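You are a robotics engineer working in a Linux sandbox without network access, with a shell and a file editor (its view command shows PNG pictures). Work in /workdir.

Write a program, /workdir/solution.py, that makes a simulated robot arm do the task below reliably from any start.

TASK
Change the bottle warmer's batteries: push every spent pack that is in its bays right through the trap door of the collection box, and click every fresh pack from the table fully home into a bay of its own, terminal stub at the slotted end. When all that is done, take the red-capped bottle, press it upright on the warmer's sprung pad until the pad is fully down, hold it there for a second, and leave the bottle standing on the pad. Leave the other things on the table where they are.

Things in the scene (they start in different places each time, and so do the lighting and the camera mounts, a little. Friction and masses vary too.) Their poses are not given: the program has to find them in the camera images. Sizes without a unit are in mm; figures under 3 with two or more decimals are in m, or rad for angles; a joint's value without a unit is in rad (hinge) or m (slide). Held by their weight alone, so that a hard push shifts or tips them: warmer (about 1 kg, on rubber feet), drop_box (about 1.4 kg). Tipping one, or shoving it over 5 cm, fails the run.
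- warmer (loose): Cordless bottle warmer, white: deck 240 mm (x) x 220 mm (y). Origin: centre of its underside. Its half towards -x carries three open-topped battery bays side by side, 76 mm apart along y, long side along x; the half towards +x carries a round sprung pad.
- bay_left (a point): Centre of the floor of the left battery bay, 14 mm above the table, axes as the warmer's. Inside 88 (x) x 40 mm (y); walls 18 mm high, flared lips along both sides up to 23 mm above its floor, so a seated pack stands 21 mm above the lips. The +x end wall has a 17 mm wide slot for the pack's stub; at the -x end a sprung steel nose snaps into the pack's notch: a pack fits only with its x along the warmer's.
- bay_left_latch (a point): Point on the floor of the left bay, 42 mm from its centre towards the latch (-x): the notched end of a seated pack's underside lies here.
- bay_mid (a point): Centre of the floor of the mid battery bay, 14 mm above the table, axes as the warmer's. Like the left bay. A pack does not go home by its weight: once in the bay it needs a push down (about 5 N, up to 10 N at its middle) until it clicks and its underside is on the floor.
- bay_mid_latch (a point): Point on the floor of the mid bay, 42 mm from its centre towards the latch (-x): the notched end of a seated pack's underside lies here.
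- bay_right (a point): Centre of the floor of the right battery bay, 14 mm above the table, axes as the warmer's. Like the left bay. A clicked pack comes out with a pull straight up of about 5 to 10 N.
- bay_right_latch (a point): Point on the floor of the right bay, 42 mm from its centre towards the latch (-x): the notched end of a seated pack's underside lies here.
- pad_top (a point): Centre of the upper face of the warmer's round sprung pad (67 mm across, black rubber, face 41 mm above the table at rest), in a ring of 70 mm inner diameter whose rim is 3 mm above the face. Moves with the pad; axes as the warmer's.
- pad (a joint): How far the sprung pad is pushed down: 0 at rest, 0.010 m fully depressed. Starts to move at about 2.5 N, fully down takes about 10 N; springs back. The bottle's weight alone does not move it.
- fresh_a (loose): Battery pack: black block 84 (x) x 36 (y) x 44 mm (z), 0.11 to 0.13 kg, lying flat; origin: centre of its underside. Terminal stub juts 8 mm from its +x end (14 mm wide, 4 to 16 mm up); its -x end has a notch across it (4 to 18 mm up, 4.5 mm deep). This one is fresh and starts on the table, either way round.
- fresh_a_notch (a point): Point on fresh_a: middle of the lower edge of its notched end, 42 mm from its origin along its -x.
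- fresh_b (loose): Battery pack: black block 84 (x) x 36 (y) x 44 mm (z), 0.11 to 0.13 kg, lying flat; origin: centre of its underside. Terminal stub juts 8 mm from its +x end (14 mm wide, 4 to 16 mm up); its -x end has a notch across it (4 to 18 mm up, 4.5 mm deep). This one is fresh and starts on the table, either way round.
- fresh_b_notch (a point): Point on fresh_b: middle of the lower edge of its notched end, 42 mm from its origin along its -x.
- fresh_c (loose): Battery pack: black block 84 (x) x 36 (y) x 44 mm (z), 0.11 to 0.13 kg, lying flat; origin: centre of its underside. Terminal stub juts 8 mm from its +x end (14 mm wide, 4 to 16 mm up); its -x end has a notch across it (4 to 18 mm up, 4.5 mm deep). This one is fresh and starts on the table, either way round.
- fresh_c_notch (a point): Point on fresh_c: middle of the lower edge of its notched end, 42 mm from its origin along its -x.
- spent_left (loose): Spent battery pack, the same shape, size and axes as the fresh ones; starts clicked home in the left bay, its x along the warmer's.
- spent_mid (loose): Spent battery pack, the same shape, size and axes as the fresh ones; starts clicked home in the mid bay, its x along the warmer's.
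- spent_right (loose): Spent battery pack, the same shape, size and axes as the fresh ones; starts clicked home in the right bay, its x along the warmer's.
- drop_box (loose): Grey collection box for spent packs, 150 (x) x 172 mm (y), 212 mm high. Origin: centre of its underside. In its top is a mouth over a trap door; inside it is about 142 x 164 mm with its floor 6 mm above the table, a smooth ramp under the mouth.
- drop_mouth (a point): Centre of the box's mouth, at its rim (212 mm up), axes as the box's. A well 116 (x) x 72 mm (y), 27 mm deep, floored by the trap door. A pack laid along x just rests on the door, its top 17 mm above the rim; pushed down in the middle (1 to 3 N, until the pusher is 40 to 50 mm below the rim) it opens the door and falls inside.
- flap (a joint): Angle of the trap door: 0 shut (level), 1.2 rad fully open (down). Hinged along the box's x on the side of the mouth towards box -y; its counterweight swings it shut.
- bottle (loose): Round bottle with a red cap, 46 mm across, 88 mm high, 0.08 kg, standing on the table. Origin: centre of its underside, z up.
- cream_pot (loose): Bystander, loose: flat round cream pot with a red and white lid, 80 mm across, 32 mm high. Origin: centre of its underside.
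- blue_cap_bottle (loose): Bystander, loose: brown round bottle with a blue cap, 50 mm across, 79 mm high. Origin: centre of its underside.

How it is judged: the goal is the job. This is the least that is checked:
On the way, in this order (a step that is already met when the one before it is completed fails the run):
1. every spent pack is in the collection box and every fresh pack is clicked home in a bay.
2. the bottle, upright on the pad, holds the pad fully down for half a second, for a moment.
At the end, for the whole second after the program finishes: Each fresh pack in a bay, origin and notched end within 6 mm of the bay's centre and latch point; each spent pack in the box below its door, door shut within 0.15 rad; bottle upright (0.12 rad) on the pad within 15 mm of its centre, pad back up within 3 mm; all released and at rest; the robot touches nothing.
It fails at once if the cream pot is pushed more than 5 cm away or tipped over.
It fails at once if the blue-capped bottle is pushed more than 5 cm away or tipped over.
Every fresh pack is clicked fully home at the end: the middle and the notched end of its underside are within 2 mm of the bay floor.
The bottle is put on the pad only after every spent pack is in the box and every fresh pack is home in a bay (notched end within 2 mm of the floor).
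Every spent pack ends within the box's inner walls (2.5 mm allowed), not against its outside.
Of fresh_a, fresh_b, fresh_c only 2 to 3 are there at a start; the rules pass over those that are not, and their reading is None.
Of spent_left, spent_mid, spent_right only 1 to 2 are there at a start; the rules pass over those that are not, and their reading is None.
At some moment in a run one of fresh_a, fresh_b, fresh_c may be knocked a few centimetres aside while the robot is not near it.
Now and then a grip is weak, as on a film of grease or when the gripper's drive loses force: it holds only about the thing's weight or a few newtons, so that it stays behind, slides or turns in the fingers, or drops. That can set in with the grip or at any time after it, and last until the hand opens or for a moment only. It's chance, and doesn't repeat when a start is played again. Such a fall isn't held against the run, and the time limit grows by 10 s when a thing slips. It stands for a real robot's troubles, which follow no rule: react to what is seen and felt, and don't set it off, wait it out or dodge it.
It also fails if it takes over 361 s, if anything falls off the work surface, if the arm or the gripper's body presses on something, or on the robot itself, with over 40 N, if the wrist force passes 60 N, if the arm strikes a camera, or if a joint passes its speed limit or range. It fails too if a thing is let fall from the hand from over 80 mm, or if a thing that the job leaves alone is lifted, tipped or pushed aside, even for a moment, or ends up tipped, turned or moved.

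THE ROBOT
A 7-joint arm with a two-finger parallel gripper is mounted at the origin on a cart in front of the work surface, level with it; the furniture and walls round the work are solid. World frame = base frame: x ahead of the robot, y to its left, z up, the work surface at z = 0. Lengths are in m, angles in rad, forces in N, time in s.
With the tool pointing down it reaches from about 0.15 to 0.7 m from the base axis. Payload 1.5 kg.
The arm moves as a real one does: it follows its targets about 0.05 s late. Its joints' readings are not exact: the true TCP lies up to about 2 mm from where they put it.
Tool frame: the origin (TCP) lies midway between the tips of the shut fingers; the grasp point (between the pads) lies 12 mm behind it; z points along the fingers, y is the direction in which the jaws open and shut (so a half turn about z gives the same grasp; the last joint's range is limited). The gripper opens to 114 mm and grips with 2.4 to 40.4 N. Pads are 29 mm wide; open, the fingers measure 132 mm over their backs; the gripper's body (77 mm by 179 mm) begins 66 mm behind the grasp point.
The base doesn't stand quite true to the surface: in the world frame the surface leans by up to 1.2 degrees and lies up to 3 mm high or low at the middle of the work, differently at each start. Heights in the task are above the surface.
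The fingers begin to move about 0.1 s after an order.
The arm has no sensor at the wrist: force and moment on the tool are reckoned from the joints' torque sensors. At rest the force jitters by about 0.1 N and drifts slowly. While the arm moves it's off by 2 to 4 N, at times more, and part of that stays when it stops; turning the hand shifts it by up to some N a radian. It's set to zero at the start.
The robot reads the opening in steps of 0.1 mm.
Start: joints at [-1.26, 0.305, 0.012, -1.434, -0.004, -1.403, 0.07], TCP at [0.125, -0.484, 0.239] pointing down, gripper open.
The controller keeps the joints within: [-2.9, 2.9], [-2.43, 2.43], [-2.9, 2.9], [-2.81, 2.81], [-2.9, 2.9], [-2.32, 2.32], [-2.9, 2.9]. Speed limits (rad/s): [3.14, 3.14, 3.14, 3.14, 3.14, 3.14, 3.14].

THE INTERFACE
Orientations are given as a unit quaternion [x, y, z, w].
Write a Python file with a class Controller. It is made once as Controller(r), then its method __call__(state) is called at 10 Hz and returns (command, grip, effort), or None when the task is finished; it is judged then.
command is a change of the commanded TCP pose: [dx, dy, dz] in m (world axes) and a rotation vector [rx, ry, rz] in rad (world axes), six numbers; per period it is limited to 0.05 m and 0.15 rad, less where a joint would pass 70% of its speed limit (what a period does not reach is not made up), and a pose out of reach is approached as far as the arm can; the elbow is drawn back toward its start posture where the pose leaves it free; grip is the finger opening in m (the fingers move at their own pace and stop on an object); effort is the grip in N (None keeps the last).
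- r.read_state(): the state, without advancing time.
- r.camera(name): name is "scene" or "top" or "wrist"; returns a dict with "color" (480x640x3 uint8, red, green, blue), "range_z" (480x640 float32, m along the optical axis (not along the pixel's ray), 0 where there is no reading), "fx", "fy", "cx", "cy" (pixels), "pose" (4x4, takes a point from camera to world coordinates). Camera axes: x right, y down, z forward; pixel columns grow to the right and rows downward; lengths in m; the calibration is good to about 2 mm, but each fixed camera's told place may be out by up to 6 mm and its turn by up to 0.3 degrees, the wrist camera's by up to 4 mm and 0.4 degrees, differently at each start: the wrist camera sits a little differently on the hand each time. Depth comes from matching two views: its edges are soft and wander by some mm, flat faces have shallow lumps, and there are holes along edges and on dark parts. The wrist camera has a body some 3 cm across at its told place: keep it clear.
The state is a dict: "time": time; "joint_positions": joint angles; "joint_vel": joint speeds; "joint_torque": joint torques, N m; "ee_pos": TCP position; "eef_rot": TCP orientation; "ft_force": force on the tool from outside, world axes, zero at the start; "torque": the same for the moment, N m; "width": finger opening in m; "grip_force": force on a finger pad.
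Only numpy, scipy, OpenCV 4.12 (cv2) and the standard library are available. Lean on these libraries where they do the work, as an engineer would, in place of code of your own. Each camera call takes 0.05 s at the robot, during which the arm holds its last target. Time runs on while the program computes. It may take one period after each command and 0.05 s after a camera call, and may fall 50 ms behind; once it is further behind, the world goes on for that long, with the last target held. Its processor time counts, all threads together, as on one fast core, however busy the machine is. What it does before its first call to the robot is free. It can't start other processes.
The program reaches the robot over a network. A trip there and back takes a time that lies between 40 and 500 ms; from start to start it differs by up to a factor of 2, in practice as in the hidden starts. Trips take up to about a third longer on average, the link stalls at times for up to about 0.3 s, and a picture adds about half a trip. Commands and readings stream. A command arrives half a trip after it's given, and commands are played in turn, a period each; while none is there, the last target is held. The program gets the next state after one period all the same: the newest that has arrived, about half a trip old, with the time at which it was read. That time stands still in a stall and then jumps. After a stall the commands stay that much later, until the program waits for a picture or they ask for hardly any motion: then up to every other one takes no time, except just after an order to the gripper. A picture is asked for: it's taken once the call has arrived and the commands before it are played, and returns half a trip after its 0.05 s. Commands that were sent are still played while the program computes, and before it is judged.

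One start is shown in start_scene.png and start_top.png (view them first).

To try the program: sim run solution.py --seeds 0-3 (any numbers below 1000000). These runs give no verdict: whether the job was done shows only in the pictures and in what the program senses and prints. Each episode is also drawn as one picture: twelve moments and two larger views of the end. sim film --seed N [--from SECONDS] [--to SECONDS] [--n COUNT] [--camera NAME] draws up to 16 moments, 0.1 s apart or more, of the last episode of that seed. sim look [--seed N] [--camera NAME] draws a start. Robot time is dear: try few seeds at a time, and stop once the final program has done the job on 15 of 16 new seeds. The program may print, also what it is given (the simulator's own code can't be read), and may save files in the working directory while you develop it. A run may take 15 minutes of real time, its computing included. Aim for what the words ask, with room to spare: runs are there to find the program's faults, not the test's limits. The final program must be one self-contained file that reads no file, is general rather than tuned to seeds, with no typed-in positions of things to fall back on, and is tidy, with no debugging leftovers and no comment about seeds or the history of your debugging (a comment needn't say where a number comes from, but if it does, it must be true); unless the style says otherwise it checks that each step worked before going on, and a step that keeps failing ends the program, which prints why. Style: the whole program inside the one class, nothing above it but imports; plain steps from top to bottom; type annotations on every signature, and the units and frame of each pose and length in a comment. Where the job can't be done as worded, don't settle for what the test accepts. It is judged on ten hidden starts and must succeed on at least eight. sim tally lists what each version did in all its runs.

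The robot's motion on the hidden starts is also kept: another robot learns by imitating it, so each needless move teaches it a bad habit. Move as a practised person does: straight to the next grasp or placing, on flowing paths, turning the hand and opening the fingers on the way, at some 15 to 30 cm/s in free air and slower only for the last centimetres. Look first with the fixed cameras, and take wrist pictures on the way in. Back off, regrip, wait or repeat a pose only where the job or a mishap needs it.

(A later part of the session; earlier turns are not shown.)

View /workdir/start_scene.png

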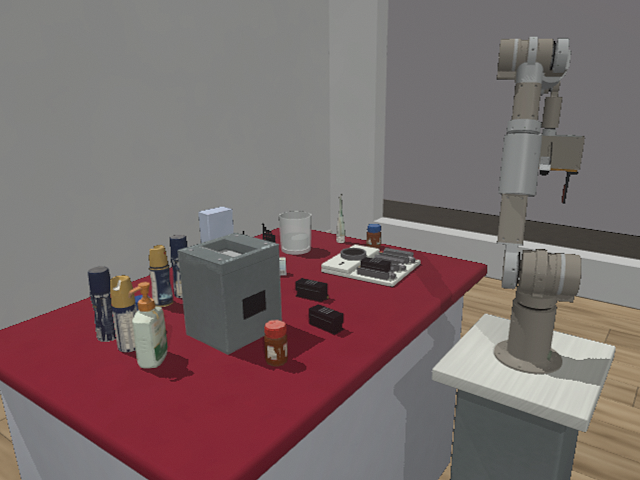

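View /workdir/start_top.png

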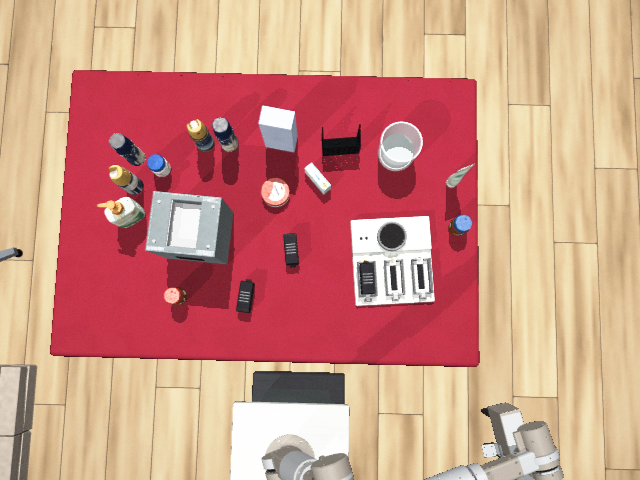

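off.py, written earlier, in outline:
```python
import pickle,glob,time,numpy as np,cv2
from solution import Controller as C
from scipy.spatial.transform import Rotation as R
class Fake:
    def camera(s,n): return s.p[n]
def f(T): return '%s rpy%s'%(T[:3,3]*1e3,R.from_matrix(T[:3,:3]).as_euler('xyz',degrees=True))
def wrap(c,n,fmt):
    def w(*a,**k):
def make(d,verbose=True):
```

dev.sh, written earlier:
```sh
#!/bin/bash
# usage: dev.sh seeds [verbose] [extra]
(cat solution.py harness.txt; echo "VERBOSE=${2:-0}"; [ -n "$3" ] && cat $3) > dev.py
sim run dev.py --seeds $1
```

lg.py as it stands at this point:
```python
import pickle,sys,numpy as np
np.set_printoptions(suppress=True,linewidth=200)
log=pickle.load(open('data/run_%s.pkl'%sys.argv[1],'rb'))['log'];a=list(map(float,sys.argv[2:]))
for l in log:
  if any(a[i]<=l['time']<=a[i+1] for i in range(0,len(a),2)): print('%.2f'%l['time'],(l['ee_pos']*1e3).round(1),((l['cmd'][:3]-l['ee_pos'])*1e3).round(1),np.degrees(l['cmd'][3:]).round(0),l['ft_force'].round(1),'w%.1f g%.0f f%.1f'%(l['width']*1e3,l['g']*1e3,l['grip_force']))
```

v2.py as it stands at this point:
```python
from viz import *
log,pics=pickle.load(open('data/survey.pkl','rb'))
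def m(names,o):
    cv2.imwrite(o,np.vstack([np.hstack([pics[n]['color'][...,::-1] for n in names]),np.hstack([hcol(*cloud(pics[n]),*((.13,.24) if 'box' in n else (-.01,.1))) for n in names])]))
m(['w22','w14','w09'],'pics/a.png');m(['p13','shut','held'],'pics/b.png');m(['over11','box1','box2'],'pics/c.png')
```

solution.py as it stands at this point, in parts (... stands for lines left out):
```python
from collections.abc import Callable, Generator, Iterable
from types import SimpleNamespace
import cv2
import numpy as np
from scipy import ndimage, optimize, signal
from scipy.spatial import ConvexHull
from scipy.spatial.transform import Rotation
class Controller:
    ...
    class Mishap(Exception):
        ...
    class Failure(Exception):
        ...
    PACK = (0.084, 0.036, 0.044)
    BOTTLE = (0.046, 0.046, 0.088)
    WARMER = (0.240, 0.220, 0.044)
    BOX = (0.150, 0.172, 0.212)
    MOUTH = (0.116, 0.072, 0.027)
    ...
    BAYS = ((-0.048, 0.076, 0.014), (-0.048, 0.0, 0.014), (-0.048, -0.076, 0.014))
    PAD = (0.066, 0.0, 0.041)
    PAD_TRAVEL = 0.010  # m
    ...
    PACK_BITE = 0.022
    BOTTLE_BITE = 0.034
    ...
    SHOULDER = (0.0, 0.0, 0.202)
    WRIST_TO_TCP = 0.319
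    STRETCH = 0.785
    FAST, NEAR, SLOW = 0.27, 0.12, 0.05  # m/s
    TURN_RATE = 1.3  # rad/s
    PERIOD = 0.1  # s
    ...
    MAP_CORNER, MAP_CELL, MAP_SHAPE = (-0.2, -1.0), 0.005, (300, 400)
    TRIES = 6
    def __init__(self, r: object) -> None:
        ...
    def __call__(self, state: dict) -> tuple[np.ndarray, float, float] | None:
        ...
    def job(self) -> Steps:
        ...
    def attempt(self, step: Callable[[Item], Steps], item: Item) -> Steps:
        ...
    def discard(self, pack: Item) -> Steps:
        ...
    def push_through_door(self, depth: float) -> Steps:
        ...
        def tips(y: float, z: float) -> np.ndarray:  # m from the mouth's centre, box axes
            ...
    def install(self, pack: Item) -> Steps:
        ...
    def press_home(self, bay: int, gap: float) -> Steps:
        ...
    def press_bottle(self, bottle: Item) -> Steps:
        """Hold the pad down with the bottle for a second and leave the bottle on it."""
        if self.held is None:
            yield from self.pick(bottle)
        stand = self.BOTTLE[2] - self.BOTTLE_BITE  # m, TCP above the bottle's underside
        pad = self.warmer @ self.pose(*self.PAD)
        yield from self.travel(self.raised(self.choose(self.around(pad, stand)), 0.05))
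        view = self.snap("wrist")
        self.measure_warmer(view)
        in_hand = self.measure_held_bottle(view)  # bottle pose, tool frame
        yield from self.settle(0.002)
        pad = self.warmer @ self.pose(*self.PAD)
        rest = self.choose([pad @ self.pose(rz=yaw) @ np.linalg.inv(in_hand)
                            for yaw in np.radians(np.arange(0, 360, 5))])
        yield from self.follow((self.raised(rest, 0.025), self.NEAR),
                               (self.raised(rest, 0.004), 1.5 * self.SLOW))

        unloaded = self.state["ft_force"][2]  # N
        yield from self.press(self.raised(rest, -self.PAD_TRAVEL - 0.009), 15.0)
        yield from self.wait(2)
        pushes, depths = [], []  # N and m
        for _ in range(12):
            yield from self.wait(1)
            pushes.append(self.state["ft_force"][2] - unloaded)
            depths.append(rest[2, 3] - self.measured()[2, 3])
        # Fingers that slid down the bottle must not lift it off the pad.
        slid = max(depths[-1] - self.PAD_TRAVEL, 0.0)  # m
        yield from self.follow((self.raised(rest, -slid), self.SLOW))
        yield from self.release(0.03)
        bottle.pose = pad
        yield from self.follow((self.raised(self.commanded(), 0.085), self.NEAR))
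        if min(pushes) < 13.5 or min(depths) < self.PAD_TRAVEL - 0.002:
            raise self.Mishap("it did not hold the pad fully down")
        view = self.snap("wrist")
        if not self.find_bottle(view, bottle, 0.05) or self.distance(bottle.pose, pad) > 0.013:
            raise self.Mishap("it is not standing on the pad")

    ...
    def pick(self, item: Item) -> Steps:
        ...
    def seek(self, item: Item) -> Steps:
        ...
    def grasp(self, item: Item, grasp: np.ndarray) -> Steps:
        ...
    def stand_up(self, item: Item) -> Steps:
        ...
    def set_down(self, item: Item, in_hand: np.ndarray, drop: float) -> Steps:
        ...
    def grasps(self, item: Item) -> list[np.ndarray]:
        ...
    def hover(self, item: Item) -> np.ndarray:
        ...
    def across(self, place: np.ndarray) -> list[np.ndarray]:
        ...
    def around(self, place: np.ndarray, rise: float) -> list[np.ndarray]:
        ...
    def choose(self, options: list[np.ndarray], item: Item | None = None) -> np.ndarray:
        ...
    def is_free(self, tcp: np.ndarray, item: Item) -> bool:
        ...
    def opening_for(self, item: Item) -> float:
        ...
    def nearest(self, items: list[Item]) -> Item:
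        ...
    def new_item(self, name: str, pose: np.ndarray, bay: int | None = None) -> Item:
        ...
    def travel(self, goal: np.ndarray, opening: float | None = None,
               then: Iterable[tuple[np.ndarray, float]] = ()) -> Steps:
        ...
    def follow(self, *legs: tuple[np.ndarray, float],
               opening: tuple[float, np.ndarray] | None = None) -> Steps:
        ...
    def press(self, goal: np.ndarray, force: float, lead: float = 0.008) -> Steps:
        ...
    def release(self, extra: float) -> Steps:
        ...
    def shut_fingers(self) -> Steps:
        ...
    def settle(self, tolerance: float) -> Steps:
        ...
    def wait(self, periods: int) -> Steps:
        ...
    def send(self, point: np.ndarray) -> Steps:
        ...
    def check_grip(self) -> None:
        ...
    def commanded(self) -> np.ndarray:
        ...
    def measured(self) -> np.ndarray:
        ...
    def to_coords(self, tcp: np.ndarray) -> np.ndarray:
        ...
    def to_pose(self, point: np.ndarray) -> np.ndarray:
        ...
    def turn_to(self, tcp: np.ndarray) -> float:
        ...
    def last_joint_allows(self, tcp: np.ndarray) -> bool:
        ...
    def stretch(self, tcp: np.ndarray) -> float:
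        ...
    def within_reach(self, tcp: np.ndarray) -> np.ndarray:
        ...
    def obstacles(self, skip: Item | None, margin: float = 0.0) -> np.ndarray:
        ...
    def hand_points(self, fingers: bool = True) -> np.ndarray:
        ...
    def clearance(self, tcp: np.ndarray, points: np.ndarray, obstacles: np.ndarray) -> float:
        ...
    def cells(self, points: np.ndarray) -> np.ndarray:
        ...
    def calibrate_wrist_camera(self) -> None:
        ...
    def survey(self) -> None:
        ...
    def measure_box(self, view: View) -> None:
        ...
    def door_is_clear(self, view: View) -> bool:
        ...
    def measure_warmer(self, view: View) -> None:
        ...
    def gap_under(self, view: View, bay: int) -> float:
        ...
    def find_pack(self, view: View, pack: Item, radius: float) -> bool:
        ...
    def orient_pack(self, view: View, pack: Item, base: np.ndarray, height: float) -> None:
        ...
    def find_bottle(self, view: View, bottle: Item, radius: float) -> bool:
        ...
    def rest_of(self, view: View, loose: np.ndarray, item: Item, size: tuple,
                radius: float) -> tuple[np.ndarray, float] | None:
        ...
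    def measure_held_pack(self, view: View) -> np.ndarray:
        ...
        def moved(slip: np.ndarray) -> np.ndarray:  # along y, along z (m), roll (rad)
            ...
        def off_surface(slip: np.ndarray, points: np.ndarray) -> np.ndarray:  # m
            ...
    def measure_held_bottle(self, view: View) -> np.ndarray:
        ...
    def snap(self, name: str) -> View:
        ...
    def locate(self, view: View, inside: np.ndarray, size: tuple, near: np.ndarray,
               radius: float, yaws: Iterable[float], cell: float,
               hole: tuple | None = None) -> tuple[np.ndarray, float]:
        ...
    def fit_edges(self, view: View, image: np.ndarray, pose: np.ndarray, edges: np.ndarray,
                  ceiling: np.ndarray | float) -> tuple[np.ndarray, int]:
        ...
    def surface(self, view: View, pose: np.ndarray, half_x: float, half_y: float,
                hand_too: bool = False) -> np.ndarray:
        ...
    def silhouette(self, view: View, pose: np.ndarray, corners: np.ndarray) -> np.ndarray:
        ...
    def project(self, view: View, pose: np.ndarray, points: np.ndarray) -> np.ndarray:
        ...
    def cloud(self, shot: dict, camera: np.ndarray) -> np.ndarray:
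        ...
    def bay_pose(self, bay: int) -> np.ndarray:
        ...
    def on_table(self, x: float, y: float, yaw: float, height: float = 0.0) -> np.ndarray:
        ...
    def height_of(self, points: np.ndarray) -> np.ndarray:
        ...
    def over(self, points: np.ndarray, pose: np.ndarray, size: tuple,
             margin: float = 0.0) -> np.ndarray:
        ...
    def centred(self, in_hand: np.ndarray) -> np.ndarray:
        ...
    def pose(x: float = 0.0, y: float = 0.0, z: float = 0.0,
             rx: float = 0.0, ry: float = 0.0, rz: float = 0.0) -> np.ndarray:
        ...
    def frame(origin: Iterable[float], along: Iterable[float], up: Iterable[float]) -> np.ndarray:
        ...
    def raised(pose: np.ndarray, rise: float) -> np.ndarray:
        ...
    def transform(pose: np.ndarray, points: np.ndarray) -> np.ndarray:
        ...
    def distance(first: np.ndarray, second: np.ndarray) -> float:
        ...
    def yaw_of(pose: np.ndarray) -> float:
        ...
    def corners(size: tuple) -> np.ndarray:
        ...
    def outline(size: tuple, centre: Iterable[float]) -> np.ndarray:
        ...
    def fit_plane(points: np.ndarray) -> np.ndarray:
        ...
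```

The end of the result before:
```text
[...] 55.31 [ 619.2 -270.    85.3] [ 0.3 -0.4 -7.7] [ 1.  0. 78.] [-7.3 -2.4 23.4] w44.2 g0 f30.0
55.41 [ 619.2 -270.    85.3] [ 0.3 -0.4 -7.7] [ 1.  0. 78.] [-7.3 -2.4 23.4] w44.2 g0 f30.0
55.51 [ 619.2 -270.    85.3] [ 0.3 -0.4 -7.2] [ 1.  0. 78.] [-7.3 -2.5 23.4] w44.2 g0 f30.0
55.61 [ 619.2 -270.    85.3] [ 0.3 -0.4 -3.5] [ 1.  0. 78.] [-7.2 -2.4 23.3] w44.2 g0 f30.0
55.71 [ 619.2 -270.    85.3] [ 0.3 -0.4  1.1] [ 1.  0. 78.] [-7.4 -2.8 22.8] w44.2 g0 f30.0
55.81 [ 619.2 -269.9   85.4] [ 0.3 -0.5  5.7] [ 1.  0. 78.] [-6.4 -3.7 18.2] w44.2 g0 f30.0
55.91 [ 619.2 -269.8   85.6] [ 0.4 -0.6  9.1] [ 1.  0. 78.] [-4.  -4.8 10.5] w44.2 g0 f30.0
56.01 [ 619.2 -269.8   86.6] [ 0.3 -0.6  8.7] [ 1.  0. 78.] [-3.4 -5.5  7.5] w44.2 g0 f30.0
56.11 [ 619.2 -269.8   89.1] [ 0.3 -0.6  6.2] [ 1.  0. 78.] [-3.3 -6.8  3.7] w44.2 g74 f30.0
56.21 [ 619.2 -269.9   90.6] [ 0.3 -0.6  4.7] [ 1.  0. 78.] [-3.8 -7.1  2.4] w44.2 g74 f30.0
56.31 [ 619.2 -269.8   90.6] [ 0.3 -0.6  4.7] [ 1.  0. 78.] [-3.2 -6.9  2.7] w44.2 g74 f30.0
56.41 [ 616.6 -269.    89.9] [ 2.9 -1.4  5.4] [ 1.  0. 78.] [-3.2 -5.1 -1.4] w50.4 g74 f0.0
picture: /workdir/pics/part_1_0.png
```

```bash
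cd /workdir; python3 - <<'E'
s=open('solution.py').read()
a='''        yield from self.follow((self.raised(rest, -slid), self.SLOW))
'''
assert a in s
s=s.replace(a,'''        yield from self.follow((self.raised(rest, 0.002 - slid), self.SLOW))
        for _ in range(10):  # let the pad come back up, or it would toss the bottle
            if self.measured()[2, 3] > rest[2, 3] - slid - 0.002:
                break
            yield from self.wait(1)
''')
open('solution.py','w').write(s)
E
./dev.sh 2-5 1 | grep -v settle
```

```text
seed 2: ran (82.25 s, 1.2 s of it while the program computed)
  peaks (forces smoothed over 0.04 s; joint_speed as a share of its limit): {'wrist_N': 28.63, 'joint_speed': 0.49}
  printed:
    0.0 mount [-3.7  0.6  1.3] spent [1, 2] fresh 3 W [ 546.4 -255.1    2.5] [  0.9  -0.1 -10. ] B [637.1 283.2  11.5] [ 0.9 -0.2 -6. ]
    2.7 edges [ 541.6 -254.4   -4. ] [ 0.9  0.3 -9.7] 45
    8.9 box [631.1 284.7   4.1] [ 0.7  0.3 -8. ] 0.4
    8.9 inhand [ 0.2  0.  21.3] [-180.    0.  -90.] exp [ 0.4 -0.  21.9] [180.   0. -90.]
    12.7 press short 6.3 Fz [0, 0, -1, 0, -1, 0, 3, 2] Fxy [1.  3.2] lat [ 1.7 -9.2]
    13.4 press short 6.9 Fz [4, 4, 2, -1, 1, 2, 2] Fxy [1.2 2.8] lat [-1.6 -4.1]
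    14.7 box [631.1 284.7   4.1] [ 0.7  0.3 -7. ] 0.6
    14.7 door True 10295 [-1.  -0.6  0.1  0.8  1.2]
    16.8 edges [436.4 147.2   1.4] [  0.7   0.4 -13.8] 34
    16.8 pack True 0.1 [436.4 147.2   1.4] [  0.7   0.4 -13.8] True True True 0.67
    21.5 edges [ 538.  -246.3   -3.9] [  0.8   0.3 -11.2] 32
    21.5 inhand [-0.4  0.  21.9] [-179.9    0.   -90. ] exp [-0.3  0.  22.1] [180.   0. -90.]
    25.0 press short 3.7 Fz [-2, -1, 0, 0, -2, 0, 1, 9, -1, 0, 2, 0, -1, -1] Fxy [3.6 6.2] lat [-0.3  0.5]
    26.0 gap 0.36
    32.3 box [631.1 284.7   4.1] [ 0.7  0.3 -8. ] 0.44
    32.3 inhand [ 1.5  0.  22. ] [-180.    0.  -90.] exp [ 0.2 -0.  22.4] [180.   0. -90.]
    36.0 press short 8.2 Fz [-1, 0, -2, 1, -1, 0, 3, 1] Fxy [1.2 2.1] lat [ 0.7 -8.3]
    36.8 press short 2.6 Fz [3, 4, 2, 3, 0, 1, 3, 2] Fxy [2.5 5.8] lat [-1.3  1.2]
    38.0 box [629.6 280.2   4.1] [ 0.7  0.3 -8. ] 0.6
    38.0 door True 10424 [-1.  -0.6  0.   0.7  1.1]
    40.1 pack False 0.1 [593.5  26.5   7.2] [ 0.9 -0.4  6. ] True True True 0.36
    40.1 pack True 0.45 [ 598.3 -252.8    3.4] [ 2.8  0.8 46. ] False False True 0.48
    42.4 pack False 0.1 [ 598.3 -252.8    3.4] [ 2.8  0.8 46. ] False False True 0.0
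    42.4 pack True 0.45 [596.1  15.6   9.2] [-11.7  -3.3   6. ] False False True 0.92
    44.6 pack False 0.1 [596.1  15.6   9.2] [-11.7  -3.3   6. ] False False True 0.26
    44.6 pack True 0.45 [ 508.  -161.2   21.2] [-0.2  0.3 -2. ] False False True 0.48
    44.6 s, fresh pack: it cannot be made out.
    46.5 pack False 0.1 [ 508.  -161.2   21.2] [-0.2  0.3 -2. ] False False True 0.0
    46.5 pack True 0.45 [597.8  25.5   9.9] [ 2.9 -2.4  6. ] False False True 0.93
    48.3 edges [587.1  24.6   0.3] [0.8 0.1 5.2] 29
    48.3 pack True 0.1 [587.1  24.6   0.3] [  -0.8   -0.1 -174.8] True True True 0.49
    53.9 edges [ 535.8 -247.7   -3.6] [  0.9  -0.  -11.1] 87
    53.9 inhand [ 0.2  0.  22.5] [-180.    0.   90.] exp [ 0.2 -0.  22.8] [180.   0.  90.]
    57.3 press short 3.5 Fz [0, -1, -2, -2, -1, 0, -2, 0, 0, -1, -2, -2] Fxy [2.2 1.6] lat [ 0.8 -0.3]
    58.2 gap 0.39
    60.5 edges [418.6  37.8  -0.1] [  0.8  -0.  -12.9] 34
    60.5 pack True 0.1 [418.6  37.8  -0.1] [  0.8  -0.  -12.9] True True True 0.79
    65.0 edges [ 535.4 -254.4   -3.5] [  0.9  -0.1 -11.6] 21
    65.0 inhand [-0.   0.  21.3] [180.   0.  90.] exp [ 0.3  0.  21.4] [-180.    0.   90.]
    67.6 press short 20.9 Fz [-2, -2, 0, -2, -1, 2, 8, 15] Fxy [4.7 6. ] lat [ 0.3 -0.2]
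    68.9 s, fresh pack: it has caught on the bay's wall.
    69.8 edges [ 531.6 -258.6   -3.6] [ 0.9 -0.1 -9.2] 16
    69.8 s, fresh pack: the warmer cannot be made out.
    70.8 edges [ 535.7 -254.4   -3.5] [  0.9  -0.  -11.7] 28
    70.8 inhand [-0.   0.  21.4] [-179.9    0.    90. ] exp [ 0.3  0.  21.4] [-180.    0.   90.]
    73.0 press short 20.9 Fz [1, 0, -1, -2, -2, 3, 7, 16] Fxy [3.4 6.9] lat [ 0.5 -0.2]
    74.3 s, fresh pack: it has caught on the bay's wall.
    75.2 edges [ 535.3 -254.7   -3.4] [  0.9  -0.1 -11.5] 20
    75.2 inhand [-0.1  0.  21.3] [179.9   0.   90. ] exp [ 0.3  0.  21.4] [-180.    0.   90.]
    77.4 press short 21.0 Fz [-1, -1, -1, -1, -1, 2, 7, 16] Fxy [2.4 6.5] lat [ 0.1 -0.9]
    78.7 s, fresh pack: it has caught on the bay's wall.
    79.6 edges [ 533.9 -256.4   -3.5] [  0.9  -0.1 -10.6] 17
    79.6 s, fresh pack: the warmer cannot be made out.
    80.5 edges [ 534.1 -256.2   -3.5] [  0.9  -0.1 -10.8] 17
    80.5 s, fresh pack: the warmer cannot be made out.
    Giving up: 6 tries with the fresh pack went wrong.
    key 0.3812
seed 3: ran (67.74 s, 0.97 s of it while the program computed)
  peaks (forces smoothed over 0.04 s; joint_speed as a share of its limit): {'wrist_N': 25.05, 'joint_speed': 0.48}
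  printed:
    0.0 mount [-0.6  0.2 -0.7] spent [0, 2] fresh 2 W [ 532.1 -266.3    2.9] [ 0. -1.  2.] B [608.2 263.6   4.9] [ 0.2 -1.  -6. ]
    2.7 edges [ 534.  -258.7   -4.2] [ 0.5 -1.2  1.9] 57
    8.8 box [608.2 271.1   0.1] [ 0.4 -1.1 -6. ] 0.43
    8.8 inhand [ 0.7  0.  21.2] [-179.9    0.   -90. ] exp [ 0.3 -0.  21.8] [-180.    0.  -90.]
    12.6 press short 6.2 Fz [-2, -3, -3, -1, -2, -1, 3, 1] Fxy [1.9 2.2] lat [ 0.6 -6.2]
    13.4 press short 3.6 Fz [2, 2, 3, 3, -2, -1, -1, 0] Fxy [1.6 4.4] lat [0.3 1.7]
    14.7 box [606.7 268.1   0. ] [ 0.4 -1.1 -5. ] 0.57
    14.7 door True 10634 [-1.  -0.6  0.1  0.8  1.2]
    16.8 edges [437.4 145.3  -4.2] [ 0.5 -1.1 -8.1] 33
    16.8 pack True 0.1 [437.4 145.3  -4.2] [ 0.5 -1.1 -8.1] True True True 0.74
    21.8 edges [ 533.1 -258.8   -4.5] [ 0.5 -1.1  1.7] 128
    21.8 inhand [ 0.1  0.  21.6] [-179.9    0.   -90. ] exp [ 0.1 -0.  21.9] [-180.    0.  -90.]
    25.1 press short 4.2 Fz [-2, -2, -2, -2, -2, -2, -3, -1, -1, -2, -2, -3] Fxy [2.8 1.9] lat [-0.2  0.2]
    26.0 gap 0.41
    31.9 box [608.2 268.1   0.1] [ 0.4 -1.1 -6. ] 0.42
    31.9 inhand [ 0.8  0.  22.5] [-179.9    0.   -90. ] exp [ 0.3 -0.  22.8] [-180.    0.  -90.]
    35.6 press short 7.7 Fz [-2, -2, -2, -1, -2, -1, 2, 2] Fxy [2.9 3. ] lat [ 0.  -5.9]
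    36.4 press short 5.2 Fz [1, 3, 1, 1, -2, -2, 2, 0] Fxy [2.6 4.7] lat [-1.1  3.5]
    37.7 box [606.6 265.1   0. ] [ 0.4 -1.1 -5. ] 0.57
    37.7 door True 10593 [-1.  -0.6  0.1  0.7  1.1]
    39.8 edges [574.4  24.7  -2.1] [ 0.1 -1.1 18.2] 35
    39.8 pack True 0.1 [574.4  24.7  -2.1] [  -0.1    1.1 -161.8] True True True 0.78
    45.5 edges [ 527.9 -259.8   -4.9] [ 0.3 -0.8  2.7] 96
    45.5 inhand [ 1.3  0.  22.2] [179.9   0.   90. ] exp [ 0.7 -0.  22.5] [180.   0.  90.]
    49.3 press short 3.5 Fz [-3, -2, -2, -1, -2, -2, -2, -1, -1, -1, -3, -2] Fxy [2.4 2.6] lat [ 0.1 -0.2]
    50.2 gap 0.43
    53.7 bottle True 0.1 [408.  324.4  -3.2] [ 0.1 -0.8  0. ] True True 0.72
    60.0 edges [ 527.9 -259.6   -4.2] [ 0.3 -0.8  2.6] 35
    60.0 inhand [ 0.8  0.  53.3] [179.5   0.   90. ] exp [ 1.   0.  53.3] [-179.9    0.    90. ]
    62.3 press short 9.6 Fz [-2, -3, -1, 2, 1, 3, 5, 6, 10] Fxy [2.3 2.6] lat [ 0.2 -0.2]
    66.1 bottle True 0.05 [ 590.7 -257.1   38.5] [ 0.3 -0.8  0. ] True True 0.58
    Done.
    key 0.3695
seed 4: ran (64.35 s, 1.17 s of it while the program computed)
  peaks (forces smoothed over 0.04 s; joint_speed as a share of its limit): {'wrist_N': 19.15, 'joint_speed': 0.46}
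  printed:
    0.0 mount [-0.4  0.1  4.9] spent [2] fresh 3 W [ 573.8 -234.9    1.7] [ -0.3   0.8 -10. ] B [632.2 268.7  -0.5] [-0.2  0.8 -6. ]
    2.9 edges [ 576.5 -236.3    2.5] [-0.2  0.7 -9.4] 60
    9.3 box [635.2 270.2   0.3] [-0.3  0.8 -5. ] 0.4
    9.3 inhand [ 0.8  0.  20.5] [-179.9    0.   -90. ] exp [ 0.  -0.  21.9] [-180.    0.  -90.]
    13.0 press short 4.2 Fz [-1, 0, 1, 1, 0, 2, 2, 3] Fxy [2.  3.3] lat [ 1.7 -8.8]
    13.7 press short 6.5 Fz [2, 2, 4, 1, 0, 1, 3] Fxy [2.4 5.9] lat [-2.2 -2.7]
    15.0 box [635.2 270.2   0.3] [-0.3  0.8 -5. ] 0.57
    15.0 door True 9918 [-1.2 -0.8 -0.1  0.6  1. ]
    17.1 edges [437.1 150.4   2.5] [-0.2  0.8 -0.7] 34
    17.1 pack True 0.1 [437.1 150.4   2.5] [-0.2  0.8 -0.7] True True True 0.71
    21.8 edges [ 574.6 -230.     2.1] [ -0.2   0.8 -10.4] 38
    21.8 inhand [ 1.3  0.  20.9] [-179.9    0.   -90. ] exp [ 1.  -0.  21.9] [180.   0. -90.]
    24.5 press short 4.5 Fz [-1, 1, 0, -1, 1, 1, 12, 19, 1, 1, 1, 0, -1] Fxy [3.5 2.4] lat [0.2 0. ]
    25.4 gap 0.76
    27.4 edges [456.5   0.1   2.8] [-0.2  0.8 -5.6] 24
    27.4 pack True 0.1 [456.5   0.1   2.8] [  0.2  -0.8 174.4] True True True 0.75
    33.3 edges [ 574.7 -234.9    2.1] [ -0.4   0.9 -10.8] 74
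    33.3 inhand [ 0.5  0.  20.9] [180.   0.  90.] exp [-0.  -0.  21.9] [180.   0.  90.]
    36.0 press short 4.6 Fz [0, -1, 0, -1, -1, -1, 0, 1, 0, -2, -2] Fxy [7.7 2.6] lat [1.3 2.2]
    36.9 gap 0.73
    39.3 edges [586.7  28.8   1.5] [-0.2  1.   4.5] 31
    39.3 pack True 0.1 [586.7  28.8   1.5] [-0.2  1.   4.5] True True True 0.77
    43.6 edges [ 569.6 -246.9    2.3] [-0.3  0.9 -9. ] 15
    43.6 s, fresh pack: the warmer cannot be made out.
    44.5 edges [ 573.5 -239.9    2.3] [ -0.3   0.9 -10.9] 28
    44.5 inhand [ 0.2  0.  20.6] [-179.9    0.    90. ] exp [-0.   0.  21.5] [180.   0.  90.]
    47.5 press short 4.5 Fz [0, -1, -1, -1, 1, 1, 2, 1, 1, -1, 0] Fxy [6.6 7.1] lat [ 0.2 -0.1]
    48.3 gap 0.81
    52.0 bottle True 0.1 [425.9 308.5   3. ] [-0.4  0.9  0. ] True True 0.73
    58.0 edges [ 574.7 -234.5    2.7] [ -0.4   0.9 -11.6] 14
    58.0 s, bottle: the warmer cannot be made out.
    59.0 edges [ 574.7 -234.6    2.7] [ -0.4   0.9 -11.6] 16
    59.0 s, bottle: the warmer cannot be made out.
    59.9 edges [ 574.5 -235.4    2.7] [ -0.4   0.9 -10.9] 16
    59.9 s, bottle: the warmer cannot be made out.
    60.8 edges [ 574.4 -235.4    2.7] [ -0.4   0.9 -10.9] 18
    60.8 s, bottle: the warmer cannot be made out.
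    61.8 edges [ 574.5 -235.4    2.7] [ -0.4   0.9 -10.9] 17
    61.8 s, bottle: the warmer cannot be made out.
    62.7 edges [ 574.5 -235.4    2.7] [ -0.4   0.9 -10.9] 17
    62.7 s, bottle: the warmer cannot be made out.
    Giving up: 6 tries with the bottle went wrong.
    key 0.4222
seed 5: ran (39.87 s, 0.76 s of it while the program computed)
  peaks (forces smoothed over 0.04 s; joint_speed as a share of its limit): {'wrist_N': 25.71, 'joint_speed': 0.51}
  printed:
    0.0 mount [2.  1.1 2.4] spent [2] fresh 2 W [ 570.5 -212.5   -7.8] [ 1.   0.2 -6. ] B [614.7 268.1   0.3] [ 1.   0.2 -6. ]
    3.0 edges [ 569.3 -214.2   -3.7] [ 1.   0.3 -5. ] 60
    9.2 box [610.2 266.6   4.7] [ 0.8  0.4 -8. ] 0.42
    9.2 inhand [ 0.1  0.  21.5] [179.9   0.  -90. ] exp [ 0.3 -0.  21.8] [-180.    0.  -90.]
    13.0 press short 8.2 Fz [0, 0, -1, 1, 0, 1, 4, 4] Fxy [3.2 1.7] lat [ 1.  -9.3]
    13.8 press short 9.2 Fz [3, 2, 1, 0, 1, 0, 2, 2] Fxy [2.7 2.1] lat [-0.2 -1.9]
    15.1 box [610.2 266.6   4.6] [ 0.8  0.4 -8. ] 0.58
    15.1 door True 10350 [-1.  -0.6  0.1  0.8  1.2]
    19.0 edges [436.6 154.7   2.8] [ 1.  -0.1 13.2] 27
    19.0 pack True 0.1 [436.6 154.7   2.8] [  -1.     0.1 -166.8] True True True 0.45
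    25.9 edges [ 566.4 -205.3   -3.7] [ 1.   0.4 -6.4] 39
    25.9 inhand [ 0.1  0.  21.4] [179.9   0.  -90. ] exp [-0.1  0.  21.2] [180.   0. -90.]
    28.4 press short 24.9 Fz [-2, -1, -1, 0, -1, 4, 14] Fxy [2.1 1.7] lat [0.4 0. ]
    29.6 s, fresh pack: it has caught on the bay's wall.
    30.5 edges [ 566.2 -206.4   -3.6] [ 1.   0.4 -6.3] 39
    30.5 inhand [-3.3  0.  20.1] [-172.9    0.   -90. ] exp [-0.1  0.  21.2] [180.   0. -90.]
    33.3 press short 3.4 Fz [-1, -2, 0, -2, -1, 1, 2, 5, -1, 2, 0, 1, 0, -1] Fxy [5.4 5.5] lat [ 1.1 -0.1]
    34.3 gap nan
    34.3 s, fresh pack: it has not clicked home.
    36.0 pack True 0.1 [ 525.3 -128.9   12.3] [ 0.8  0.4 -6. ] False False True 0.73
    Giving up: there is no room to put the fresh pack down.
    key 0.3780
seed 2 drawn, picture: /workdir/pics/film_10_2.png
seed 3 drawn, picture: /workdir/pics/film_10_3.png
seed 4 drawn, picture: /workdir/pics/film_10_4.png
seed 5 drawn, picture: /workdir/pics/film_10_5.png
4 run
```

```bash
cd /workdir; cat > rep.py <<'E'
from off import *
import os,sys
def load(key):
    d=pickle.load(open('data/run_%s.pkl'%key,'rb'));shots=[]
    for i in range(min(d['n'],30)): shots.append(pickle.load(open('data/shot_%s_%d.pkl'%(key,i),'rb')))
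    r=Fake();c=C(r);c.told_mount,c.mount=d['told'],d['mount'];c.state=d['log'][0];r.p={'top':shots[0]['shot']};c.survey()
    return c,r,shots,d
def view(c,r,s):
    r.p[s['name']]=s['shot'];c.held=None
    if s['held']:
        c.held=c.new_item('x',np.eye(4));c.held.in_hand=c.pose(z=.022)@c.pose(rx=np.pi)@c.pose(rz=np.pi/2)
    if s['warmer'] is not None:c.warmer=s['warmer'];c.box=s['box']
    return c.snap(s['name'])
def at(shots,t): return min((s for s in shots if s['name']=='wrist'),key=lambda s:abs(s['t']+.3-t))
def tile(ims,n=3):
    while len(ims)%n: ims.append(0*ims[0])
    return np.vstack([np.hstack(ims[i:i+n]) for i in range(0,len(ims),n)])
def warm(c,V):
    im=V.shot['color'][...,::-1].copy()
    for b in c.BAYS:
        for u in c.project(V,c.warmer,c.outline((.07,.018),b)[:,:3]): cv2.circle(im,tuple(u.round().astype(int)),1,(0,255,0),-1)
    a=np.linspace(0,6.28,40)
    for u in c.project(V,c.warmer,np.c_[.066+.035*np.cos(a),.035*np.sin(a),.044+0*a]): cv2.circle(im,tuple(u.round().astype(int)),1,(0,255,0),-1)
    return im
if __name__=='__main__':
    ims=[]
    for key,ts in (('0.3812',(2.7,21.5,65.0)),('0.4222',(21.8,43.6,58)),('0.3780',(25.9,))):
        c,r,shots,d=load(key)
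        for t in ts:
            V=view(c,r,at(shots,t))
            try:c.measure_warmer(V)
            except c.Mishap: print('fail',key,t)
            ims.append(warm(c,V))
    for key,t in(('0.3812',40.1),('0.3780',19.0)):
        c,r,shots,d=load(key);V=view(c,r,at(shots,t));im=V.shot['color'][...,::-1].copy();im[V.hand]//=2;im[V.dark&V.seen,1]=160;ims.append(im)
    cv2.imwrite('pics/a.png',tile(ims))
E
python3 rep.py; cat data/run_0.3780.txt | sed -n 8,14p
```

View /workdir/pics/a.png

```text
fail 0.4222 43.6
fail 0.4222 58
13.8 press short 9.2 Fz [3, 2, 1, 0, 1, 0, 2, 2] Fxy [2.7 2.1] lat [-0.2 -1.9]
15.1 box [610.2 266.6   4.6] [ 0.8  0.4 -8. ] 0.58
15.1 door True 10350 [-1.  -0.6  0.1  0.8  1.2]
19.0 edges [436.6 154.7   2.8] [ 1.  -0.1 13.2] 27
19.0 pack True 0.1 [436.6 154.7   2.8] [  -1.     0.1 -166.8] True True True 0.45
19.4 settle 0 [0. 0. 0.]
25.9 edges [ 566.4 -205.3   -3.7] [ 1.   0.4 -6.4] 39
```

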